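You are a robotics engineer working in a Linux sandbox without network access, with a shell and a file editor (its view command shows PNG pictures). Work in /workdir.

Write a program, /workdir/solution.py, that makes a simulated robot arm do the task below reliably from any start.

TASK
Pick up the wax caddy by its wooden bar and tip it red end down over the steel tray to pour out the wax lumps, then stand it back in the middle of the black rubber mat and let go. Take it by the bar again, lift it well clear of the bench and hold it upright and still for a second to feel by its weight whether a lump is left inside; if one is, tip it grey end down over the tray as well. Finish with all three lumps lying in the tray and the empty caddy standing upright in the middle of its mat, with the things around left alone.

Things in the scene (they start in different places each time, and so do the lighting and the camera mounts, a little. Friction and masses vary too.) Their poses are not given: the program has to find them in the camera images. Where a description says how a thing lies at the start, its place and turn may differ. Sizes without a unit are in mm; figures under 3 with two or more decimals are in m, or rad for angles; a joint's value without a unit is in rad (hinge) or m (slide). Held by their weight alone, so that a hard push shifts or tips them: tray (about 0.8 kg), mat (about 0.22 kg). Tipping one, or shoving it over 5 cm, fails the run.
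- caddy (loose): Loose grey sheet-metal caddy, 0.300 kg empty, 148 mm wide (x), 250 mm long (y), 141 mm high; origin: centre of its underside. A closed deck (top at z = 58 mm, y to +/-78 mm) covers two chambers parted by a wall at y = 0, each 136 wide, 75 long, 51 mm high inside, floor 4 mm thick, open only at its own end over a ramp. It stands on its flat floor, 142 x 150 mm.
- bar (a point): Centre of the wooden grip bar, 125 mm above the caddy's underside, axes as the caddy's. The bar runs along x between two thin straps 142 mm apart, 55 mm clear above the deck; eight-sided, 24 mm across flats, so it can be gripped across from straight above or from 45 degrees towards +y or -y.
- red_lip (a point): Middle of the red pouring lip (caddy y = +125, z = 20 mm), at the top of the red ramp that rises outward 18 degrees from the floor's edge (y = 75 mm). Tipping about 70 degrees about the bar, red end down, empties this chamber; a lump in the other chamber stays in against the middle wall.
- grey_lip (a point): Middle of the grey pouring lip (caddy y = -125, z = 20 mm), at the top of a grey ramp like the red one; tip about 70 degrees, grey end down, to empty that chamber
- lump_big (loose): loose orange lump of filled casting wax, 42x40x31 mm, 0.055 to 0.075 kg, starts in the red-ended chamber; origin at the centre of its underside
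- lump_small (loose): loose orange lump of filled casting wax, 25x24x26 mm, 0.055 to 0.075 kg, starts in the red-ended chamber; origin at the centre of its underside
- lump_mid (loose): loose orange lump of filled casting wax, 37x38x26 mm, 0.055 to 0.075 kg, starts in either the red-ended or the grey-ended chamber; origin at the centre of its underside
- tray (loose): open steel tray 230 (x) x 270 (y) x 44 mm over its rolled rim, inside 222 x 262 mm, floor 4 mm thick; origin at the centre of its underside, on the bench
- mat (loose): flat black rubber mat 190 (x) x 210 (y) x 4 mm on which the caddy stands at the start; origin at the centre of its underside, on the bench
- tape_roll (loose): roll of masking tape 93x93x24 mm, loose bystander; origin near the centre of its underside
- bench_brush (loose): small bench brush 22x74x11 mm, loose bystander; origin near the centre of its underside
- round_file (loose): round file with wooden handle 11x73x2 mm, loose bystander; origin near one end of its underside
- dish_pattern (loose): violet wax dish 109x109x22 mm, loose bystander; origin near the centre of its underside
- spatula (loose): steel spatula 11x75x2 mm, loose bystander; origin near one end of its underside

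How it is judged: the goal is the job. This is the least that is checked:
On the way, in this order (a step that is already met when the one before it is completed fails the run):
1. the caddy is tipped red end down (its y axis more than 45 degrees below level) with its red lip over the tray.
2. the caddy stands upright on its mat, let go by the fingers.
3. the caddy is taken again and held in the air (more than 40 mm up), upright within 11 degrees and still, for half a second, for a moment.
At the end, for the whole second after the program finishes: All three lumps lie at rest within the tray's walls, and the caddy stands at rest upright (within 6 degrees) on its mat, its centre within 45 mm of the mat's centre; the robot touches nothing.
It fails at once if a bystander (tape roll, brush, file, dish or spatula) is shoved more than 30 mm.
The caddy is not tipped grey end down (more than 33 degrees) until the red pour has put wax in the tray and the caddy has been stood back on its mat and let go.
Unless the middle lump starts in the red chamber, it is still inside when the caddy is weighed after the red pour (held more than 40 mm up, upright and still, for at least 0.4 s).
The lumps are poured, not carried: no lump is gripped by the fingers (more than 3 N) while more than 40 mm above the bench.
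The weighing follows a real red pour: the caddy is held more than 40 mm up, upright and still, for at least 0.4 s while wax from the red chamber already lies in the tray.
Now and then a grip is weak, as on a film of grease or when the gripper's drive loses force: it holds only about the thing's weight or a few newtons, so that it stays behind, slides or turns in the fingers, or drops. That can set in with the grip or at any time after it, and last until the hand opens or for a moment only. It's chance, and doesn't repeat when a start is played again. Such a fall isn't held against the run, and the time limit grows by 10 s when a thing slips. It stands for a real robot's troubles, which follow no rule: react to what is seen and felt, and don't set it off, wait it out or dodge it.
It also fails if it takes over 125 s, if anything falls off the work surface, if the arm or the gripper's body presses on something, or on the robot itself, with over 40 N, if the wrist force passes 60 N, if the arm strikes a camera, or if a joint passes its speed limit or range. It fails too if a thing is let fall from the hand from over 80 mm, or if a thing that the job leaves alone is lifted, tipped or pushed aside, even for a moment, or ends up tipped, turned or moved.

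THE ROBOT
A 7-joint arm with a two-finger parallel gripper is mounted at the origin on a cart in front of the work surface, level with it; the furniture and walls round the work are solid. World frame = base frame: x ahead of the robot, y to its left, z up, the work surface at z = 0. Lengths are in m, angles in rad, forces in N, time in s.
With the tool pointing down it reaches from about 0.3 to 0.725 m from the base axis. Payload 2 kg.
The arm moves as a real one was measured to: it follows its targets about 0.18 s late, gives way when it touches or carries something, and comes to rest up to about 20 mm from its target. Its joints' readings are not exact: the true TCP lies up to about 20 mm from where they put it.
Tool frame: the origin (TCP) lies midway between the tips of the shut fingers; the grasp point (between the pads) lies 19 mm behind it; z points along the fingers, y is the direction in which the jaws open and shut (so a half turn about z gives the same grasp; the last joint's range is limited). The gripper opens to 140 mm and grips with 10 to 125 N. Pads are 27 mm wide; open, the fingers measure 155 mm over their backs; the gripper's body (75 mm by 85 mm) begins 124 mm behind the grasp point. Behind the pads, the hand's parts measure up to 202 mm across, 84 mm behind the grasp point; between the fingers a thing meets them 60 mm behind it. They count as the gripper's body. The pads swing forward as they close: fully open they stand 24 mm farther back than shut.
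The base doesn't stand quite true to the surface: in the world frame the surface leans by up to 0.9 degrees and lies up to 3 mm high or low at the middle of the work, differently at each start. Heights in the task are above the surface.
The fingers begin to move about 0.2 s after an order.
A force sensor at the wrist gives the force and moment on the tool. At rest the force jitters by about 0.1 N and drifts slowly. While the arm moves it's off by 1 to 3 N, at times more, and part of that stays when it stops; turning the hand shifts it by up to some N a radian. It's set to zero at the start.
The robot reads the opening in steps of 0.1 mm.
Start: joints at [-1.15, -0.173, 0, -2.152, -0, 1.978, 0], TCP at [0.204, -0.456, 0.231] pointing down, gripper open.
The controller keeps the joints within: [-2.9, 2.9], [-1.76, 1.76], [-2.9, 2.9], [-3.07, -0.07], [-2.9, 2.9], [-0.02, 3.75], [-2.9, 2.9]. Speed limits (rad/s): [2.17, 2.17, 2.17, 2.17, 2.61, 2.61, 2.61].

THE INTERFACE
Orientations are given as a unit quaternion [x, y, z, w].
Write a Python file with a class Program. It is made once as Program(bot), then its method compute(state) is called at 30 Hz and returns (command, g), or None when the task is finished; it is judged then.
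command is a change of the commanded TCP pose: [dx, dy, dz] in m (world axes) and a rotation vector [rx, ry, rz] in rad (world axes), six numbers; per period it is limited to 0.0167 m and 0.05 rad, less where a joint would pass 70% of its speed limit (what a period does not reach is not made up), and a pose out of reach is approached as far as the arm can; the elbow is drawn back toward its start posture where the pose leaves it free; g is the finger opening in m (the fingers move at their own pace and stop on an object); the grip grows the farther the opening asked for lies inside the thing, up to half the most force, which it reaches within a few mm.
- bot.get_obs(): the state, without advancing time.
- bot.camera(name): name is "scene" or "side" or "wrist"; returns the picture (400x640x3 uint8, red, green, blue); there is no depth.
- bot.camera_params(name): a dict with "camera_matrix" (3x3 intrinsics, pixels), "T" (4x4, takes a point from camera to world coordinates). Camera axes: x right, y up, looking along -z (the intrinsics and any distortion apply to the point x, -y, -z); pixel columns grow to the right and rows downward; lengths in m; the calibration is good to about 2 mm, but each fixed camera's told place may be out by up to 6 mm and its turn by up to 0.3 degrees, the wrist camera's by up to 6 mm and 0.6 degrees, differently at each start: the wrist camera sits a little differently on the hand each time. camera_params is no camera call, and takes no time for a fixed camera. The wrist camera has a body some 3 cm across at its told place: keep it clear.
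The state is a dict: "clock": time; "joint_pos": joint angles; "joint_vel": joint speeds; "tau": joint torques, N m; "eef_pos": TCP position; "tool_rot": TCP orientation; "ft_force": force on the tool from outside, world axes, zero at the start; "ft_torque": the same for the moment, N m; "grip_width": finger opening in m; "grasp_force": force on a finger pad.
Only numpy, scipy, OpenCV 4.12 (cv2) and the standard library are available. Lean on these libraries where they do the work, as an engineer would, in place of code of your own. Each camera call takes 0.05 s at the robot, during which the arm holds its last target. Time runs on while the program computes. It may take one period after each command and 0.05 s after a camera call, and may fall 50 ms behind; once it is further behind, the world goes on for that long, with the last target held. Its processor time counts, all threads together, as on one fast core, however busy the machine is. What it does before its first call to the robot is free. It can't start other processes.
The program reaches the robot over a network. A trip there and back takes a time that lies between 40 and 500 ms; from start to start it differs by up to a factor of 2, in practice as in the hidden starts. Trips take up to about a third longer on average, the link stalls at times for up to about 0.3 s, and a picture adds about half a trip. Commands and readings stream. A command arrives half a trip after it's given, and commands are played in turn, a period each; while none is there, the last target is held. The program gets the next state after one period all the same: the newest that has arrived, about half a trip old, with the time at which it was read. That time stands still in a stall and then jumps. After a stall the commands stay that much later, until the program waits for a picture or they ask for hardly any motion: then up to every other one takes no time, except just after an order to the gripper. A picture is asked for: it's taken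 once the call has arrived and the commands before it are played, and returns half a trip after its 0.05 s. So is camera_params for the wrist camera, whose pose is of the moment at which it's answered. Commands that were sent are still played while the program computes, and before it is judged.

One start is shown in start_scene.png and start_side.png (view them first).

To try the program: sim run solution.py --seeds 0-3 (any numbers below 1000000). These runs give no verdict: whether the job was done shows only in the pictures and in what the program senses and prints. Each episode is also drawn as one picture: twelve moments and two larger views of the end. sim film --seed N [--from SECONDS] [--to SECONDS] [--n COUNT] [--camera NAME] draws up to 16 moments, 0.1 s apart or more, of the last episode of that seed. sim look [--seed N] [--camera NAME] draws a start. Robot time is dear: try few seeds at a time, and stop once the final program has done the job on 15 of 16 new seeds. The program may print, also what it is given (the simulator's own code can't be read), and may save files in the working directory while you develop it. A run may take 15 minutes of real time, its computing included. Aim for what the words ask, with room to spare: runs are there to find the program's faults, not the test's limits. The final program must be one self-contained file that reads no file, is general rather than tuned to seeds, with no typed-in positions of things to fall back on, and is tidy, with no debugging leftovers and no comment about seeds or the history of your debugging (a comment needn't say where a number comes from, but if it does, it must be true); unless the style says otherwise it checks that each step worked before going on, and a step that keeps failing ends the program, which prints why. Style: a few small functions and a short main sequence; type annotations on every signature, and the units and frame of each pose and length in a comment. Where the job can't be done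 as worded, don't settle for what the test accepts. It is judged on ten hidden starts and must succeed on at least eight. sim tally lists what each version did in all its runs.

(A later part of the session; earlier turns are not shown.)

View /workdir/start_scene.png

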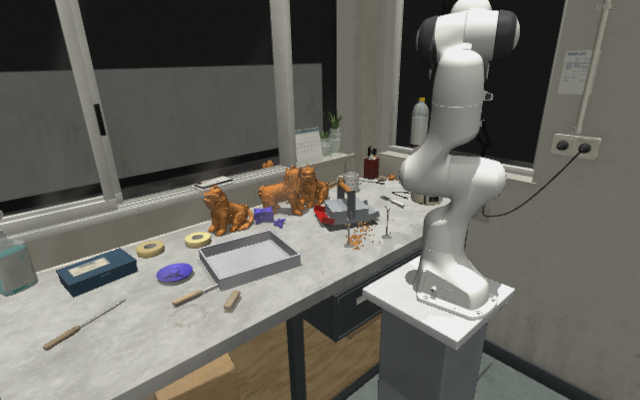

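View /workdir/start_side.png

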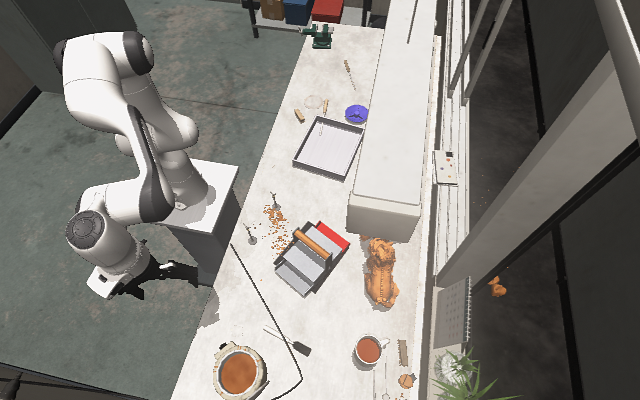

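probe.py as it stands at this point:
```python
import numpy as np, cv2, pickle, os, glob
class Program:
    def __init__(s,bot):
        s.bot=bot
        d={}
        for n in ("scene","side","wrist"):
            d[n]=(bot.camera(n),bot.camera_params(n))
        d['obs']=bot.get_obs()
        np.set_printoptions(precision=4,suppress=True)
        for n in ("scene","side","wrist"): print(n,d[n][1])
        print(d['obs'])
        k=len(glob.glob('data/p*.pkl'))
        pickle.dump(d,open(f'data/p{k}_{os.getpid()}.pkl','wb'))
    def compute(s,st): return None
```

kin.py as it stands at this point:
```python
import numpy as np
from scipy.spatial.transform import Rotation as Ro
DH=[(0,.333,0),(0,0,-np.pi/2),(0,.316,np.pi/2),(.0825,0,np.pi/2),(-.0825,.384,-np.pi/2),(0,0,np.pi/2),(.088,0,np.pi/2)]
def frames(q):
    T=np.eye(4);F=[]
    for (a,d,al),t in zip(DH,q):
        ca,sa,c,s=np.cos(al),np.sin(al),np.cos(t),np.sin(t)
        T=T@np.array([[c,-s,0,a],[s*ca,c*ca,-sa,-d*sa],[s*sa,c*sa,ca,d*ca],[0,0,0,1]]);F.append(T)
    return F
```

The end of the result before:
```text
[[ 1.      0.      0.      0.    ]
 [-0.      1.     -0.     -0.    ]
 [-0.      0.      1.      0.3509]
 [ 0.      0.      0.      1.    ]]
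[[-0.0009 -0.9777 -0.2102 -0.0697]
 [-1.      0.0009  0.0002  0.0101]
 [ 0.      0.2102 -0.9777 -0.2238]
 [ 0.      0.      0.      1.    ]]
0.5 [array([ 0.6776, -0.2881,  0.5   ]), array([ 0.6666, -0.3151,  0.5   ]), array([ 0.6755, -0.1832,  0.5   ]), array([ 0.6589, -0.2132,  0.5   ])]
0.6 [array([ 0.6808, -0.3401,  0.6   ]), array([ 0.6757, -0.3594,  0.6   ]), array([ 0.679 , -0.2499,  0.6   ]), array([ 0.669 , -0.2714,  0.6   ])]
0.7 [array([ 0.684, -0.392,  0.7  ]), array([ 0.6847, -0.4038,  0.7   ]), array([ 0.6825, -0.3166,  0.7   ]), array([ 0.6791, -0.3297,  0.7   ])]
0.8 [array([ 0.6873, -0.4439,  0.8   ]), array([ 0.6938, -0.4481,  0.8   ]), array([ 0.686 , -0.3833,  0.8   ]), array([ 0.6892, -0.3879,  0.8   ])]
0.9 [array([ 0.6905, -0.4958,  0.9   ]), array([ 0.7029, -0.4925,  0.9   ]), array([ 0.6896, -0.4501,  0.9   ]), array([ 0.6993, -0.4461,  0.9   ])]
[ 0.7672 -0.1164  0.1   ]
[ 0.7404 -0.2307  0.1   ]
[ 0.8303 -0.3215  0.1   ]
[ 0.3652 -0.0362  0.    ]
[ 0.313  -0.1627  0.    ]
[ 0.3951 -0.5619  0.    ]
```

```bash
cd /workdir; rm data/*; cat > probe.py <<'E'
import numpy as np, cv2, pickle, os, glob, time
from scipy.spatial.transform import Rotation as Ro
DOWN=Ro.from_matrix(np.diag([1.,-1,-1]))
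class Program:
    def __init__(s,bot):
        s.bot=bot; s.st=bot.get_obs(); s.p=s.st['eef_pos'].copy(); s.R=Ro.from_quat(s.st['tool_rot']); s.g=.14; s.log=[]; s.pics=[]
        s.gen=s.main()
    def move(s,p,R,T):
        p0,R0=s.p.copy(),s.R; n=int(T*30); rv=(R*R0.inv()).as_rotvec(); a0=0
        for i in range(1,n+1):
            u=i/n;a=u*u*u*(10-15*u+6*u*u); s.p=p0+a*(p-p0); s.R=Ro.from_rotvec(rv*a)*R0
            yield np.r_[(a-a0)*(p-p0),(a-a0)*rv]; a0=a
    def wait(s,T):
        for i in range(int(T*30)): yield np.zeros(6)
    def snap(s,n):
        s.pics.append((n,s.bot.camera(n),s.bot.camera_params(n),s.bot.get_obs()))
    def main(s):
        s.snap('scene');s.snap('side')
        for p in ([.5,-.28,.30],[.48,-.03,.36],[.5,.22,.30]):
            yield from s.move(np.array(p),DOWN,2)
            yield from s.wait(1.2)
            s.snap('wrist'); print(s.st['clock'],s.st['eef_pos']-s.p,(Ro.from_quat(s.st['tool_rot'])*DOWN.inv()).as_rotvec(),s.st['ft_force'])
        for k in range(2):
          for dz in (-.08,0):
            yield from s.move(np.array([.5,.22,.30+dz]),DOWN,1.5)
            yield from s.wait(1.5); print(s.st['clock'],s.st['eef_pos']-s.p,s.st['ft_force'])
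        pickle.dump((s.pics,s.log),open(f'data/s{os.getpid()}.pkl','wb')); print(os.getpid())
    def compute(s,st):
        s.st=st; s.log.append(dict(st,cp=s.p.copy()))
        c=next(s.gen,None)
        return None if c is None else (c,s.g)
np.set_printoptions(precision=4,suppress=True)
E
time sim run probe.py --seeds 2-7; python3 -c "
import pickle,cv2,numpy as np,glob
R=[]
for f in sorted(glob.glob('data/s*.pkl')):
    d=pickle.load(open(f,'rb'))[0]; R.append(np.hstack([p[1][...,::-1] for p in d[2:]]))
cv2.imwrite('a.png',np.vstack(R[:3]));cv2.imwrite('b.png',np.vstack(R[3:]))"
```

View /workdir/a.png

View /workdir/b.png

```text
seed 2: ran (25.67 s)
  peaks (forces smoothed over 0.04 s; joint_speed as a share of its limit): {'wrist_N': 1.26, 'joint_speed': 0.21}
  printed:
    3.8 [ 0.0031  0.0016 -0.0042] [ 0.0034 -0.0232 -0.0188] [ 0.2861 -0.2485  0.2472]
    7.5833 [ 0.0102 -0.0014 -0.0003] [ 0.0039 -0.0142  0.0178] [-0.0369 -0.0405  0.1757]
    11.4917 [-0.0083 -0.002  -0.0021] [0.0055 0.012  0.0159] [-0.0194 -0.2955 -0.0383]
    15.1667 [-0.0037  0.0005  0.0012] [ 0.1032  0.1349 -0.1579]
    18.1667 [ 0.0043  0.0042 -0.0061] [-0.0025 -0.1166 -0.3397]
    21.1417 [-0.0035  0.0005  0.0011] [-0.122  -0.0024 -0.3688]
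    24.1667 [ 0.0045  0.0043 -0.0063] [-0.0877 -0.0033  0.2403]
    1099
seed 3: ran (26.56 s)
  peaks (forces smoothed over 0.04 s; joint_speed as a share of its limit): {'wrist_N': 1.13, 'joint_speed': 0.2}
  printed:
    3.9417 [ 0.0031  0.0016 -0.0041] [ 0.0035 -0.0233 -0.0188] [-0.4876 -0.0173 -0.3697]
    8.0167 [ 0.0103 -0.0015 -0.0004] [ 0.0038 -0.0141  0.0178] [-0.2198 -0.2396 -0.2516]
    12.1333 [-0.0084 -0.0021 -0.0021] [0.0054 0.0122 0.0159] [-0.2651 -0.0402 -0.5594]
    15.9583 [-0.0038  0.0005  0.0014] [-0.1454 -0.2773 -0.3517]
    18.975 [ 0.0043  0.0042 -0.0061] [-0.0454 -0.3592 -0.3391]
    21.9667 [-0.0035  0.0005  0.0011] [ 0.0004 -0.0865 -0.1503]
    24.9 [ 0.0043  0.0042 -0.0062] [-0.2906  0.0313 -0.1634]
    1100
seed 4: ran (25.48 s)
  peaks (forces smoothed over 0.04 s; joint_speed as a share of its limit): {'wrist_N': 1.14, 'joint_speed': 0.2}
  printed:
    3.7833 [ 0.0031  0.0016 -0.0042] [ 0.0034 -0.0232 -0.0188] [0.6415 0.0843 0.0255]
    7.6833 [ 0.0101 -0.0009 -0.0003] [ 0.0058 -0.0144  0.0175] [ 0.6661 -0.0585 -0.3324]
    11.4417 [-0.0084 -0.0021 -0.0021] [0.0055 0.0122 0.0159] [0.1939 0.2686 0.0535]
    14.9417 [-0.0037  0.0005  0.0012] [ 0.6443  0.0516 -0.0345]
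    17.9333 [ 0.0044  0.0042 -0.0062] [ 0.2811 -0.0684 -0.1303]
    20.9833 [-0.0035  0.0005  0.0011] [0.3137 0.2225 0.1735]
    23.9667 [ 0.0044  0.0042 -0.0061] [ 0.5909  0.1716 -0.0816]
    1102
seed 5: ran (27.49 s)
  peaks (forces smoothed over 0.04 s; joint_speed as a share of its limit): {'wrist_N': 1.08, 'joint_speed': 0.21}
  printed:
    4.2417 [ 0.0032  0.0016 -0.0041] [ 0.0036 -0.0234 -0.0188] [-0.1321 -0.4906  0.0669]
    8.5417 [ 0.0102 -0.0018 -0.0004] [ 0.0027 -0.0141  0.0179] [ 0.2181  0.0191 -0.0252]
    12.8083 [-0.0085 -0.0022 -0.0021] [0.0052 0.0125 0.0158] [-0.1369 -0.3385  0.1164]
    16.8333 [-0.0037  0.0005  0.0017] [-0.0829 -0.1528  0.1274]
    19.7917 [ 0.0043  0.0042 -0.0061] [ 0.0201 -0.3996  0.1643]
    22.8417 [-0.0035  0.0005  0.0011] [ 0.1238 -0.093  -0.0062]
    25.8333 [ 0.0043  0.0042 -0.0061] [ 0.2231 -0.447  -0.3051]
    1101
seed 6: ran (26.42 s)
  peaks (forces smoothed over 0.04 s; joint_speed as a share of its limit): {'wrist_N': 1.08, 'joint_speed': 0.21}
  printed:
    3.9583 [ 0.0031  0.0016 -0.0041] [ 0.0036 -0.0233 -0.0188] [-0.2651 -0.1097 -0.2667]
    8.0333 [ 0.0102 -0.0015 -0.0003] [ 0.0037 -0.0142  0.0178] [-0.4876 -0.1224  0.0272]
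    12.05 [-0.0085 -0.0021 -0.0021] [0.0053 0.0125 0.0159] [-0.5149 -0.0277  0.12  ]
    15.7667 [-0.0036  0.0006  0.0012] [-0.3551 -0.1752  0.3961]
    18.8 [ 0.0043  0.0042 -0.0061] [-0.4958  0.1121 -0.0902]
    21.825 [-0.0035  0.0005  0.0011] [-0.3873 -0.0626 -0.0085]
    24.8333 [ 0.0044  0.0042 -0.0062] [-0.5506 -0.0826 -0.0838]
    1131
seed 7: ran (27.52 s)
  peaks (forces smoothed over 0.04 s; joint_speed as a share of its limit): {'wrist_N': 1.08, 'joint_speed': 0.2}
  printed:
    4.25 [ 0.0031  0.0016 -0.0041] [ 0.0036 -0.0234 -0.0188] [-0.3709 -0.0558 -0.3037]
    8.4667 [ 0.0102 -0.0018 -0.0004] [ 0.0027 -0.0141  0.0179] [-0.0102 -0.0133 -0.1596]
    12.6333 [-0.0088 -0.0024 -0.0022] [0.0048 0.013  0.0157] [-0.0011 -0.0042 -0.1232]
    16.85 [-0.0037  0.0005  0.0012] [-0.3174  0.1564  0.0854]
    19.7917 [ 0.0043  0.0042 -0.0061] [-0.1327 -0.075  -0.322 ]
    22.8833 [-0.0035  0.0005  0.0011] [ 0.1062  0.1483 -0.0526]
    25.8833 [ 0.0044  0.0042 -0.0062] [-0.0123 -0.0915  0.2207]
    1134
seed 2 drawn, picture: /workdir/pics/film_8_2.png
seed 3 drawn, picture: /workdir/pics/film_8_3.png
seed 4 drawn, picture: /workdir/pics/film_8_4.png
seed 5 drawn, picture: /workdir/pics/film_8_5.png
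seed 6 drawn, picture: /workdir/pics/film_8_6.png
seed 7 drawn, picture: /workdir/pics/film_8_7.png
6 run

real	2m19.906s
user	0m0.044s
sys	0m0.008s
```

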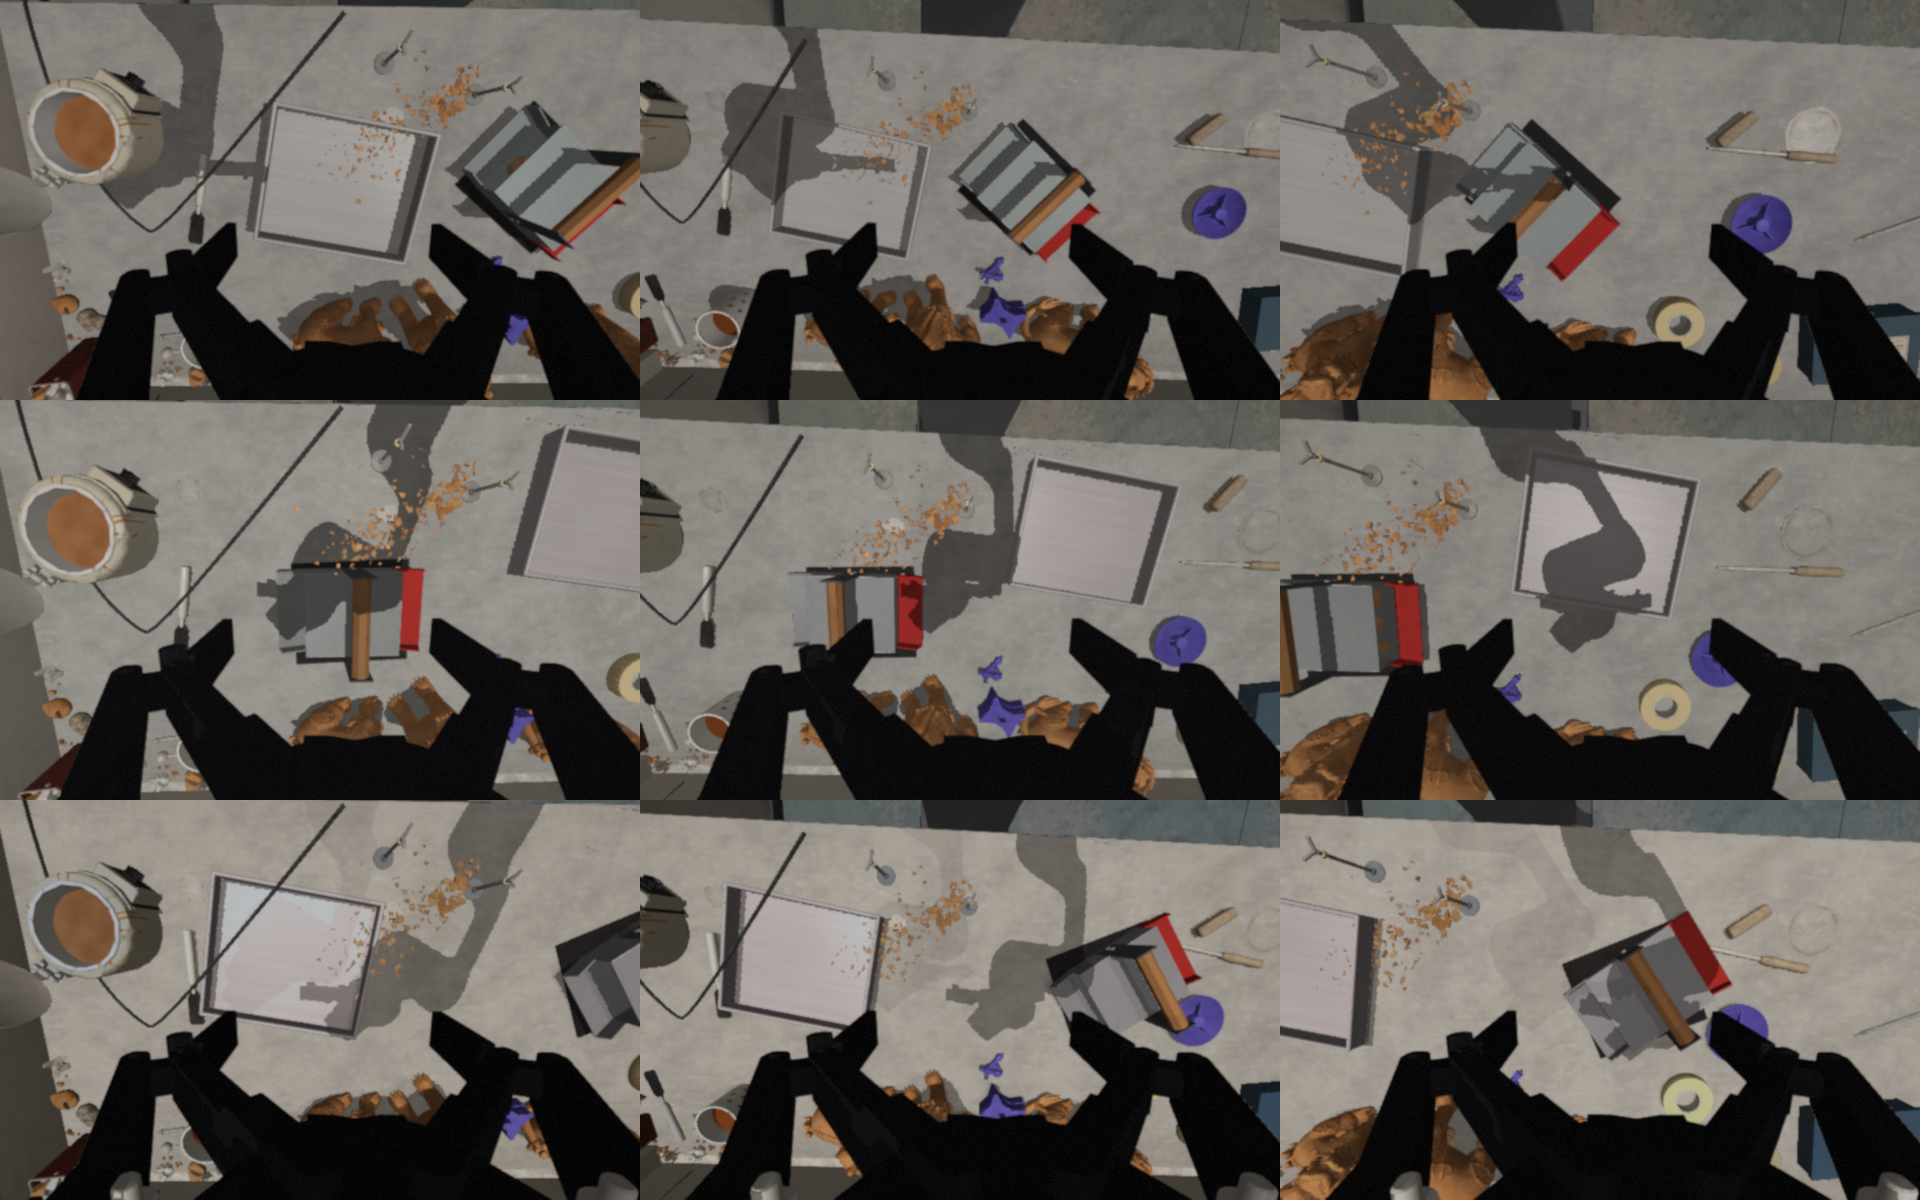

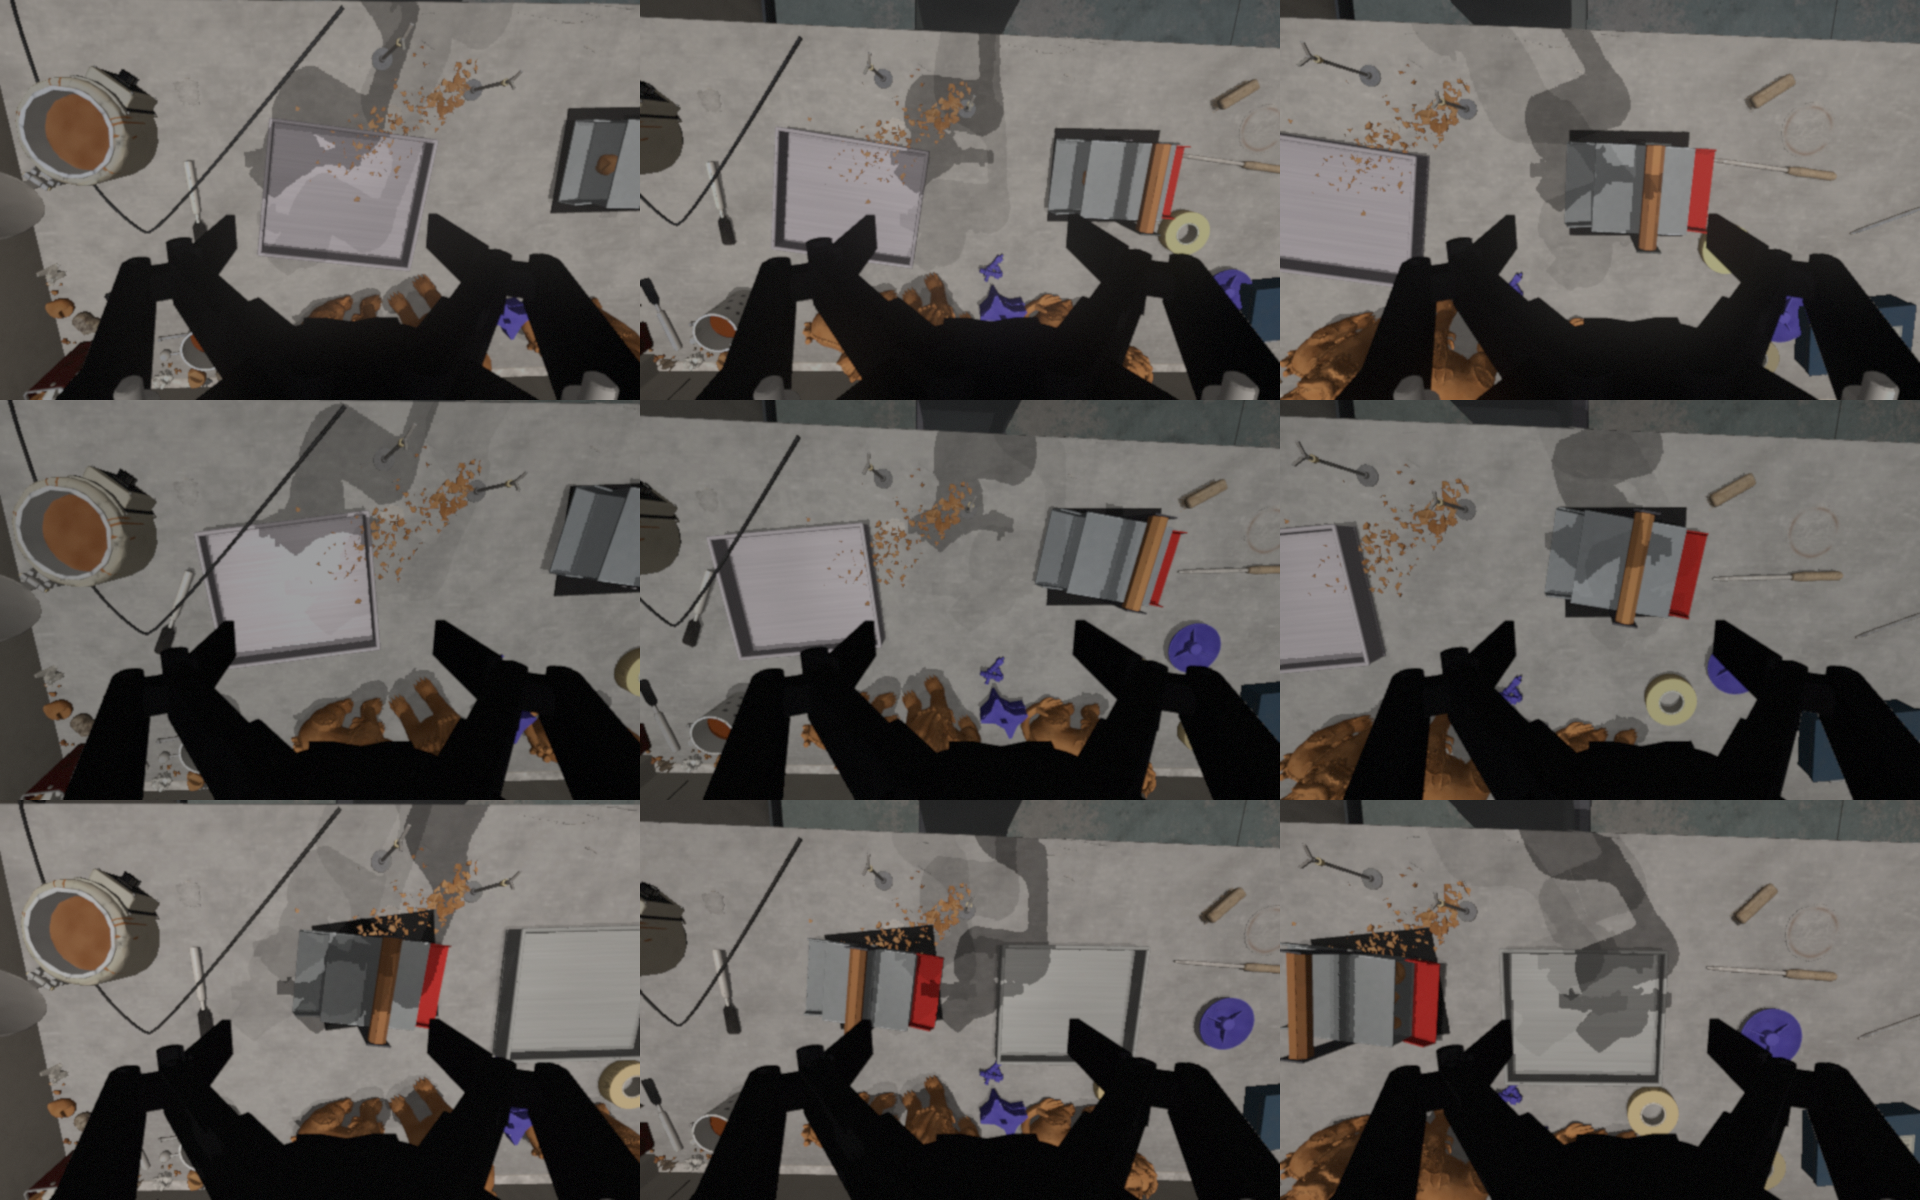

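```bash
cd /workdir; python3 -c "
import pickle,cv2,numpy as np,glob
np.set_printoptions(precision=3,suppress=True,linewidth=200)
D=[pickle.load(open(f,'rb')) for f in sorted(glob.glob('data/s*.pkl'))]
def c(i,k,x,y): return cv2.resize(D[i][0][k][1][y:y+200,x:x+213,::-1],None,fx=3,fy=3,interpolation=cv2.INTER_CUBIC)
cv2.imwrite('a.png',np.vstack([np.hstack([c(0,2,427,80),c(1,4,0,130),c(3,4,260,90)]),np.hstack([c(2,4,260,90),c(5,4,0,100),c(5,2,270,80)])]))
L=D[0][1]
for s in L[:480:12]: print(round(s['clock'],2),s['joint_pos'],s['eef_pos']-s['cp'],s['ft_force'],s['ft_torque'])
for i,k,pts in ((3,4,[(372,160),(372,185),(424,190),(335,220),(330,135),(200,320)]),(5,2,[(385,160),(383,180),(380,210),(440,160),(430,190),(400,120)])):
  im=D[i][0][k][1];h=cv2.cvtColor(im,cv2.COLOR_RGB2HSV)
  for u,v in pts: print(im[v,u],h[v,u])
"
```

View /workdir/a.png

```text
0.0 [-1.15  -0.168  0.    -2.151 -0.     1.979  0.   ] [0. 0. 0.] [0. 0. 0.] [ 0.001  0.003 -0.001]
1.02 [-1.15  -0.168  0.    -2.151 -0.     1.979  0.   ] [-0.017 -0.01  -0.004] [ 0.142 -0.065  0.073] [-0.002 -0.004  0.001]
1.4 [-1.135 -0.168  0.01  -2.151  0.     1.979 -0.017] [-0.083 -0.051 -0.023] [-0.269 -1.517 -1.111] [-0.065  0.113 -0.009]
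1.82 [-1.029 -0.173  0.087 -2.125  0.006  1.962 -0.134] [-0.109 -0.073 -0.036] [ 0.595  0.379 -1.47 ] [-0.054  0.02  -0.015]
2.22 [-0.881 -0.147  0.18  -2.014  0.014  1.894 -0.308] [-0.081 -0.047 -0.021] [ 0.256  1.234 -0.795] [ 0.048 -0.015 -0.003]
2.62 [-0.771 -0.036  0.225 -1.846  0.014  1.835 -0.449] [-0.019 -0.007 -0.008] [0.491 0.751 0.304] [ 0.01  -0.048  0.011]
3.02 [-0.734  0.015  0.223 -1.776  0.012  1.81  -0.491] [ 0.003  0.003 -0.005] [ 0.232 -0.095 -0.38 ] [-0.072  0.014 -0.   ]
3.42 [-0.708  0.017  0.196 -1.773  0.012  1.808 -0.496] [ 0.003  0.001 -0.004] [ 0.247 -0.26  -0.057] [-0.093  0.037  0.013]
3.8 [-0.684  0.017  0.172 -1.773  0.012  1.808 -0.496] [ 0.003  0.002 -0.004] [ 0.286 -0.249  0.247] [-0.093  0.037  0.004]
4.73 [-0.661  0.017  0.149 -1.773  0.012  1.808 -0.496] [ 0.004 -0.013 -0.008] [ 0.486 -0.15   0.489] [-0.098  0.038  0.007]
5.17 [-0.643  0.017  0.14  -1.773  0.012  1.805 -0.496] [ 0.011 -0.073 -0.024] [-0.12  -0.68  -0.191] [-0.145  0.047 -0.003]
5.54 [-0.591 -0.01   0.141 -1.776  0.012  1.774 -0.467] [ 0.022 -0.132 -0.035] [-0.961 -0.967  0.481] [-0.205 -0.025 -0.008]
5.98 [-0.487 -0.135  0.195 -1.846  0.026  1.722 -0.318] [ 0.022 -0.099 -0.023] [ 0.401  0.152 -0.287] [-0.046 -0.016  0.001]
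6.38 [-0.394 -0.216  0.239 -1.879  0.046  1.681 -0.186] [ 0.014 -0.033 -0.006] [-0.392  0.854 -0.701] [0.02  0.004 0.003]
6.78 [-0.343 -0.233  0.242 -1.881  0.048  1.668 -0.132] [ 0.011 -0.005 -0.   ] [ 0.586  0.217 -0.312] [-0.009 -0.012  0.01 ]
7.18 [-0.313 -0.233  0.214 -1.883  0.048  1.668 -0.127] [ 0.01  -0.004 -0.001] [-0.062 -0.153  0.215] [-0.076 -0.011 -0.002]
7.58 [-0.281 -0.233  0.186 -1.884  0.048  1.668 -0.122] [ 0.01  -0.001 -0.   ] [-0.037 -0.04   0.176] [-0.072 -0.012  0.001]
8.69 [-0.243 -0.233  0.152 -1.885  0.048  1.668 -0.116] [ 0.009 -0.014  0.003] [ 0.004 -0.322 -0.054] [-0.108 -0.01  -0.005]
9.09 [-0.206 -0.233  0.147 -1.892  0.048  1.668 -0.082] [ 0.002 -0.063  0.016] [-0.107 -0.959  0.008] [-0.155 -0.021  0.   ]
9.49 [-0.121 -0.229  0.193 -1.914  0.048  1.68   0.047] [-0.01  -0.091  0.025] [ 0.322 -0.915 -0.268] [-0.106 -0.047 -0.003]
9.88 [-0.018 -0.176  0.268 -1.918  0.048  1.741  0.221] [-0.012 -0.068  0.016] [ 0.12   1.129 -0.876] [ 0.11  -0.096 -0.004]
10.28 [ 0.061 -0.116  0.295 -1.897  0.044  1.778  0.331] [-0.012 -0.025  0.003] [ 0.114 -0.062 -0.239] [ 0.    -0.07   0.003]
10.69 [ 0.113 -0.073  0.29  -1.866  0.03   1.785  0.379] [-0.01  -0.001 -0.003] [0.51  0.633 0.022] [-0.018 -0.086  0.004]
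11.07 [ 0.147 -0.072  0.255 -1.864  0.028  1.785  0.379] [-0.008 -0.002 -0.002] [ 0.009 -0.43  -0.035] [-0.056 -0.077  0.004]
11.49 [ 0.183 -0.072  0.22  -1.864  0.026  1.785  0.381] [-0.008 -0.002 -0.002] [-0.019 -0.296 -0.038] [-0.06  -0.078 -0.004]
12.57 [ 0.218 -0.071  0.187 -1.864  0.024  1.785  0.383] [-0.008 -0.002  0.008] [ 0.286 -0.358 -0.083] [-0.055 -0.077 -0.004]
12.94 [ 0.239 -0.061  0.166 -1.864  0.022  1.794  0.384] [-0.006 -0.001  0.038] [-0.049 -0.135  0.729] [-0.062 -0.077 -0.003]
13.37 [ 0.262 -0.04   0.146 -1.929  0.019  1.879  0.386] [-0.002  0.001  0.034] [ 0.378  0.013 -0.339] [-0.064 -0.089  0.   ]
13.73 [ 0.28  -0.026  0.13  -1.991  0.017  1.951  0.388] [-0.003  0.001  0.008] [-0.109 -0.171 -0.678] [-0.053 -0.09   0.003]
14.15 [ 0.296 -0.024  0.114 -2.005  0.017  1.967  0.388] [-0.004  0.001  0.001] [ 0.152  0.008 -0.082] [-0.054 -0.082 -0.001]
14.53 [ 0.309 -0.024  0.101 -2.005  0.016  1.967  0.388] [-0.004  0.001  0.001] [ 0.122  0.113 -0.205] [-0.059 -0.089  0.005]
14.93 [ 0.321 -0.024  0.089 -2.005  0.016  1.967  0.389] [-0.004  0.001  0.001] [ 0.118  0.044 -0.224] [-0.051 -0.087  0.003]
15.34 [ 0.332 -0.024  0.079 -2.005  0.015  1.967  0.389] [-0.004  0.001 -0.   ] [ 0.149  0.069 -0.112] [-0.059 -0.085  0.004]
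15.77 [ 0.341 -0.024  0.069 -2.005  0.015  1.967  0.389] [-0.004  0.001 -0.024] [0.148 0.225 0.01 ] [-0.046 -0.085  0.001]
16.16 [ 0.349 -0.029  0.062 -1.986  0.015  1.963  0.389] [ 0.003  0.004 -0.05 ] [-0.296 -0.068 -1.079] [-0.056 -0.097 -0.003]
16.57 [ 0.355 -0.051  0.055 -1.907  0.015  1.871  0.389] [ 0.004  0.004 -0.026] [-0.029 -0.717  0.443] [-0.08  -0.034 -0.005]
16.94 [ 0.361 -0.054  0.049 -1.863  0.015  1.826  0.389] [ 0.004  0.004 -0.007] [-0.079 -0.225  0.523] [-0.077 -0.033 -0.006]
17.35 [ 0.365 -0.054  0.045 -1.861  0.015  1.824  0.39 ] [ 0.004  0.004 -0.006] [ 0.04  -0.001 -0.318] [-0.079 -0.028  0.   ]
17.76 [ 0.369 -0.054  0.041 -1.861  0.014  1.824  0.39 ] [ 0.004  0.004 -0.006] [ 0.148 -0.038 -0.338] [-0.077 -0.034 -0.007]
18.17 [ 0.373 -0.054  0.037 -1.861  0.014  1.824  0.39 ] [ 0.004  0.004 -0.006] [-0.002 -0.117 -0.34 ] [-0.078 -0.034 -0.   ]
[153 109  74] [ 13 132 153]
[99 69 48] [ 12 131  99]
[167  54  49] [  1 180 167]
[124 125 125] [ 90   2 125]
[42 40 39] [10 18 42]
[18 15 17] [160  43  18]
[59 38 23] [ 12 156  59]
[74 48 31] [ 12 148  74]
[96 64 41] [ 13 146  96]
[172  46  43] [  1 191 172]
[172  47  44] [  1 190 172]
[118  83  53] [ 14 140 118]
```

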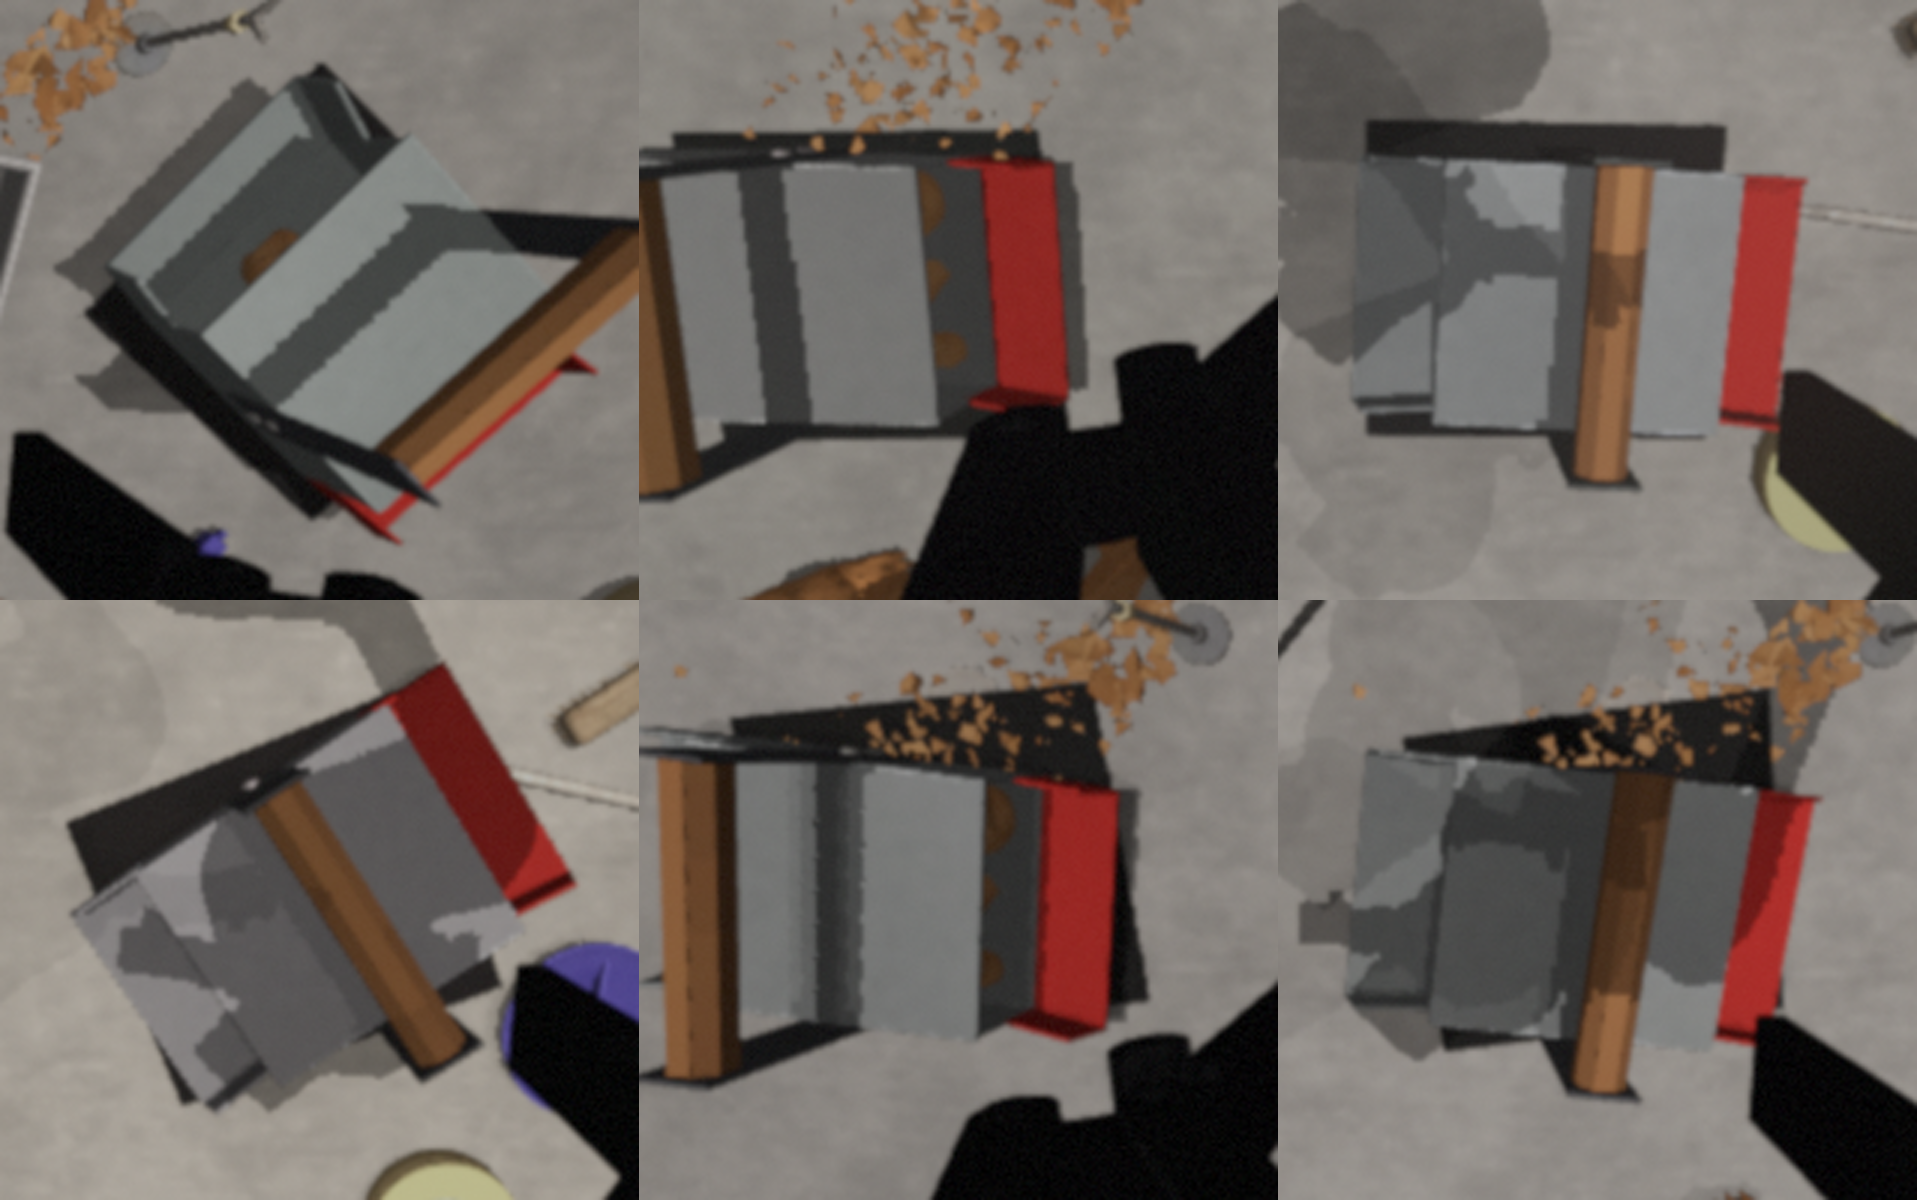

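```bash
cd /workdir; cat > an.py <<'E'
import pickle,cv2,numpy as np,glob
from kin import *
np.set_printoptions(precision=3,suppress=True,linewidth=200)
D=[pickle.load(open(f,'rb')) for f in sorted(glob.glob('data/s*.pkl'))]
for P,L in D:
    F=np.array([np.r_[s['ft_force'],s['ft_torque']] for s in L])
    ends=[288+90*k for k in range(1,5)]
    print('fz',np.array([F[e-24:e,2].mean() for e in [96,192,288]+ends]),'sd',F[ends[0]-24:ends[0]].std(0),'tx',np.array([F[e-24:e,3].mean() for e in ends]))
print(F[-45:,2])
def ray(p,uv):
    K=p['camera_matrix'];d=np.array([(uv[0]-K[0,2])/K[0,0],-(uv[1]-K[1,2])/K[1,1],-1]);d=p['T'][:3,:3]@d;return p['T'][:3,3],d/np.linalg.norm(d)
def tri(rs):
    A=sum(np.eye(3)-np.outer(d,d) for c,d in rs);b=sum((np.eye(3)-np.outer(d,d))@c for c,d in rs);return np.linalg.solve(A,b)
P=D[0][0]
print('stand top',tri([ray(P[2][2],(410,35)),ray(P[4][2],(28,58))]),'base',tri([ray(P[2][2],(384,64)),ray(P[4][2],(96,76))]))
print('stand2 base',tri([ray(P[2][2],(474,96)),ray(P[4][2],(190,110))]))
for k,uv,z in ((2,(520,82),.11),(2,(425,280),0),(2,(335,298),0),(2,(440,310),.12),(3,(352,270),0)):
    c,d=ray(P[k][2],uv);print(c+d*(z-c[2])/d[2])
def fk(q):
    F=frames(q);T=F[-1].copy();T[:3,3]+=.3509*T[:3,2]
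    J=np.array([np.r_[np.cross(f[:3,2],T[:3,3]-f[:3,3]),f[:3,2]] for f in F]).T
    return T,J
def go(q,p,R,n=60):
    T,_=fk(q);p0=T[:3,3];R0=Ro.from_matrix(T[:3,:3]);rv=(R*R0.inv()).as_rotvec();Q=[]
    for a in np.linspace(0,1,n):
        for _ in range(2):
            T,J=fk(q);e=np.r_[p0+a*(p-p0)-T[:3,3],(Ro.from_rotvec(a*rv)*R0*Ro.from_matrix(T[:3,:3]).inv()).as_rotvec()]
            Ji=J.T@np.linalg.inv(J@J.T+1e-4*np.eye(6));z=np.zeros(7);z[2]=-.02*q[2]
            q=q+Ji@e+(np.eye(7)-Ji@J)@z
        Q.append(q)
    return q,np.abs(np.diff(Q,axis=0)).max()*n,np.linalg.norm(e)
DOWN=Ro.from_matrix(np.diag([1.,-1,-1]))
for xy in ((.42,.15),(.42,.25),(.58,.25),(.58,.15),(.45,-.33),(.58,-.33),(.45,-.2),(.58,-.2)):
  for s in (1,-1):
    a=np.arctan2(xy[1],xy[0]);psi=np.clip(a+s*.25,-.62,.62)
    q=np.array([0,0,0,-2,0,2,0.]);p=np.r_[xy,.21]
    q,_,_=go(q,p,Ro.from_euler('z',psi)*DOWN)
    q,v,e=go(q,p,Ro.from_euler('ZX',[psi,-s*1.35])*DOWN)
    print(xy,s,round(psi,2),q,round(v,2),round(e,4),frames(q)[4][:3,3])
E
python3 an.py
```

```text
fz [ 0.009  0.075 -0.051 -0.143 -0.371 -0.261  0.24 ] sd [0.064 0.057 0.043 0.003 0.003 0.003] tx [-0.056 -0.077 -0.051 -0.086]
fz [-0.397 -0.419 -0.575 -0.324 -0.322 -0.19  -0.22 ] sd [0.088 0.058 0.05  0.003 0.003 0.003] tx [-0.057 -0.083 -0.053 -0.078]
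fz [-0.054 -0.141 -0.005  0.111  0.06  -0.052 -0.252] sd [0.053 0.044 0.049 0.003 0.003 0.003] tx [-0.064 -0.103 -0.065 -0.113]
fz [ 0.033 -0.02  -0.026 -0.001 -0.114  0.094 -0.112] sd [0.054 0.059 0.056 0.003 0.003 0.002] tx [-0.051 -0.084 -0.047 -0.079]
fz [ 0.067  0.237  0.16   0.422 -0.097  0.079 -0.087] sd [0.067 0.048 0.048 0.004 0.003 0.003] tx [-0.068 -0.078 -0.057 -0.081]
fz [-0.259 -0.091 -0.139  0.075 -0.34  -0.025  0.196] sd [0.056 0.057 0.062 0.003 0.003 0.003] tx [-0.046 -0.084 -0.049 -0.082]
[ 0.236  0.616  0.576  0.311  0.483  0.26  -0.004  0.478  0.481  0.474  0.387  0.507  0.237  0.215  0.205  0.087  0.1    0.035  0.078 -0.024  0.061  0.195  0.14   0.181  0.149  0.144  0.071  0.15
  0.145  0.26   0.19   0.149  0.33   0.219  0.277  0.309  0.176  0.284  0.194  0.208  0.198  0.218  0.219  0.246  0.221]
stand top [ 0.322 -0.167  0.117] base [ 0.324 -0.17  -0.009]
stand2 base [ 0.378 -0.014 -0.009]
[ 0.373 -0.017  0.11 ]
[ 0.721 -0.077  0.   ]
[ 0.757 -0.255  0.   ]
[ 0.705 -0.099  0.12 ]
[0.711 0.047 0.   ]
(0.42, 0.15) 1 0.59 [ 0.738  0.241  0.376 -2.283 -1.074  1.403  1.061] 1.57 0.0004 [0.202 0.396 0.362]
(0.42, 0.15) -1 0.09 [-0.138  0.234 -0.287 -2.285  1.063  1.42  -1.053] 1.48 0.0004 [ 0.407 -0.178  0.361]
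(0.42, 0.25) 1 0.62 [ 1.006  0.43   0.214 -1.982 -1.034  1.316  0.996] 1.5 0.0003 [0.191 0.488 0.359]
(0.42, 0.25) -1 0.29 [ 0.006  0.302 -0.179 -2.181  1.109  1.444 -1.   ] 1.49 0.0003 [ 0.467 -0.076  0.359]
(0.58, 0.25) 1 0.62 [ 0.963  0.611 -0.007 -1.696 -1.177  1.481  0.791] 1.5 0.0003 [0.339 0.482 0.348]
(0.58, 0.25) -1 0.16 [-0.194  0.578  0.057 -1.753  1.181  1.531 -0.797] 1.59 0.0003 [ 0.571 -0.084  0.348]
(0.58, 0.15) 1 0.5 [ 0.794  0.508  0.046 -1.862 -1.195  1.491  0.855] 1.57 0.0003 [0.371 0.409 0.352]
(0.58, 0.15) -1 0.0 [-0.321  0.507 -0.008 -1.863  1.182  1.504 -0.85 ] 1.59 0.0003 [ 0.523 -0.178  0.351]
(0.45, -0.33) 1 -0.38 [-0.053  0.425  0.046 -1.991 -1.159  1.486  0.908] 1.58 0.0003 [ 0.522 -0.006  0.355]
(0.45, -0.33) -1 -0.62 [-1.157  0.644 -0.067 -1.627  1.029  1.271 -0.863] 1.52 0.0002 [ 0.213 -0.564  0.352]
(0.58, -0.33) 1 -0.27 [ 0.104  0.664 -0.122 -1.621 -1.169  1.559  0.733] 1.55 0.0003 [0.604 0.005 0.344]
(0.58, -0.33) -1 -0.62 [-1.089  0.818  0.08  -1.355  1.102  1.399 -0.676] 1.36 0.0002 [ 0.332 -0.559  0.341]
(0.45, -0.2) 1 -0.17 [ 0.104  0.309  0.184 -2.171 -1.115  1.443  0.997] 1.5 0.0003 [0.458 0.13  0.359]
(0.45, -0.2) -1 -0.62 [-0.875  0.35  -0.246 -2.113  1.102  1.393 -1.   ] 1.54 0.0003 [ 0.222 -0.438  0.359]
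(0.58, -0.2) 1 -0.08 [ 0.255  0.538 -0.022 -1.816 -1.183  1.516  0.827] 1.59 0.0003 [0.548 0.132 0.35 ]
(0.58, -0.2) -1 -0.58 [-0.877  0.538 -0.027 -1.814  1.2    1.499 -0.832] 1.55 0.0003 [ 0.35  -0.442  0.35 ]
```

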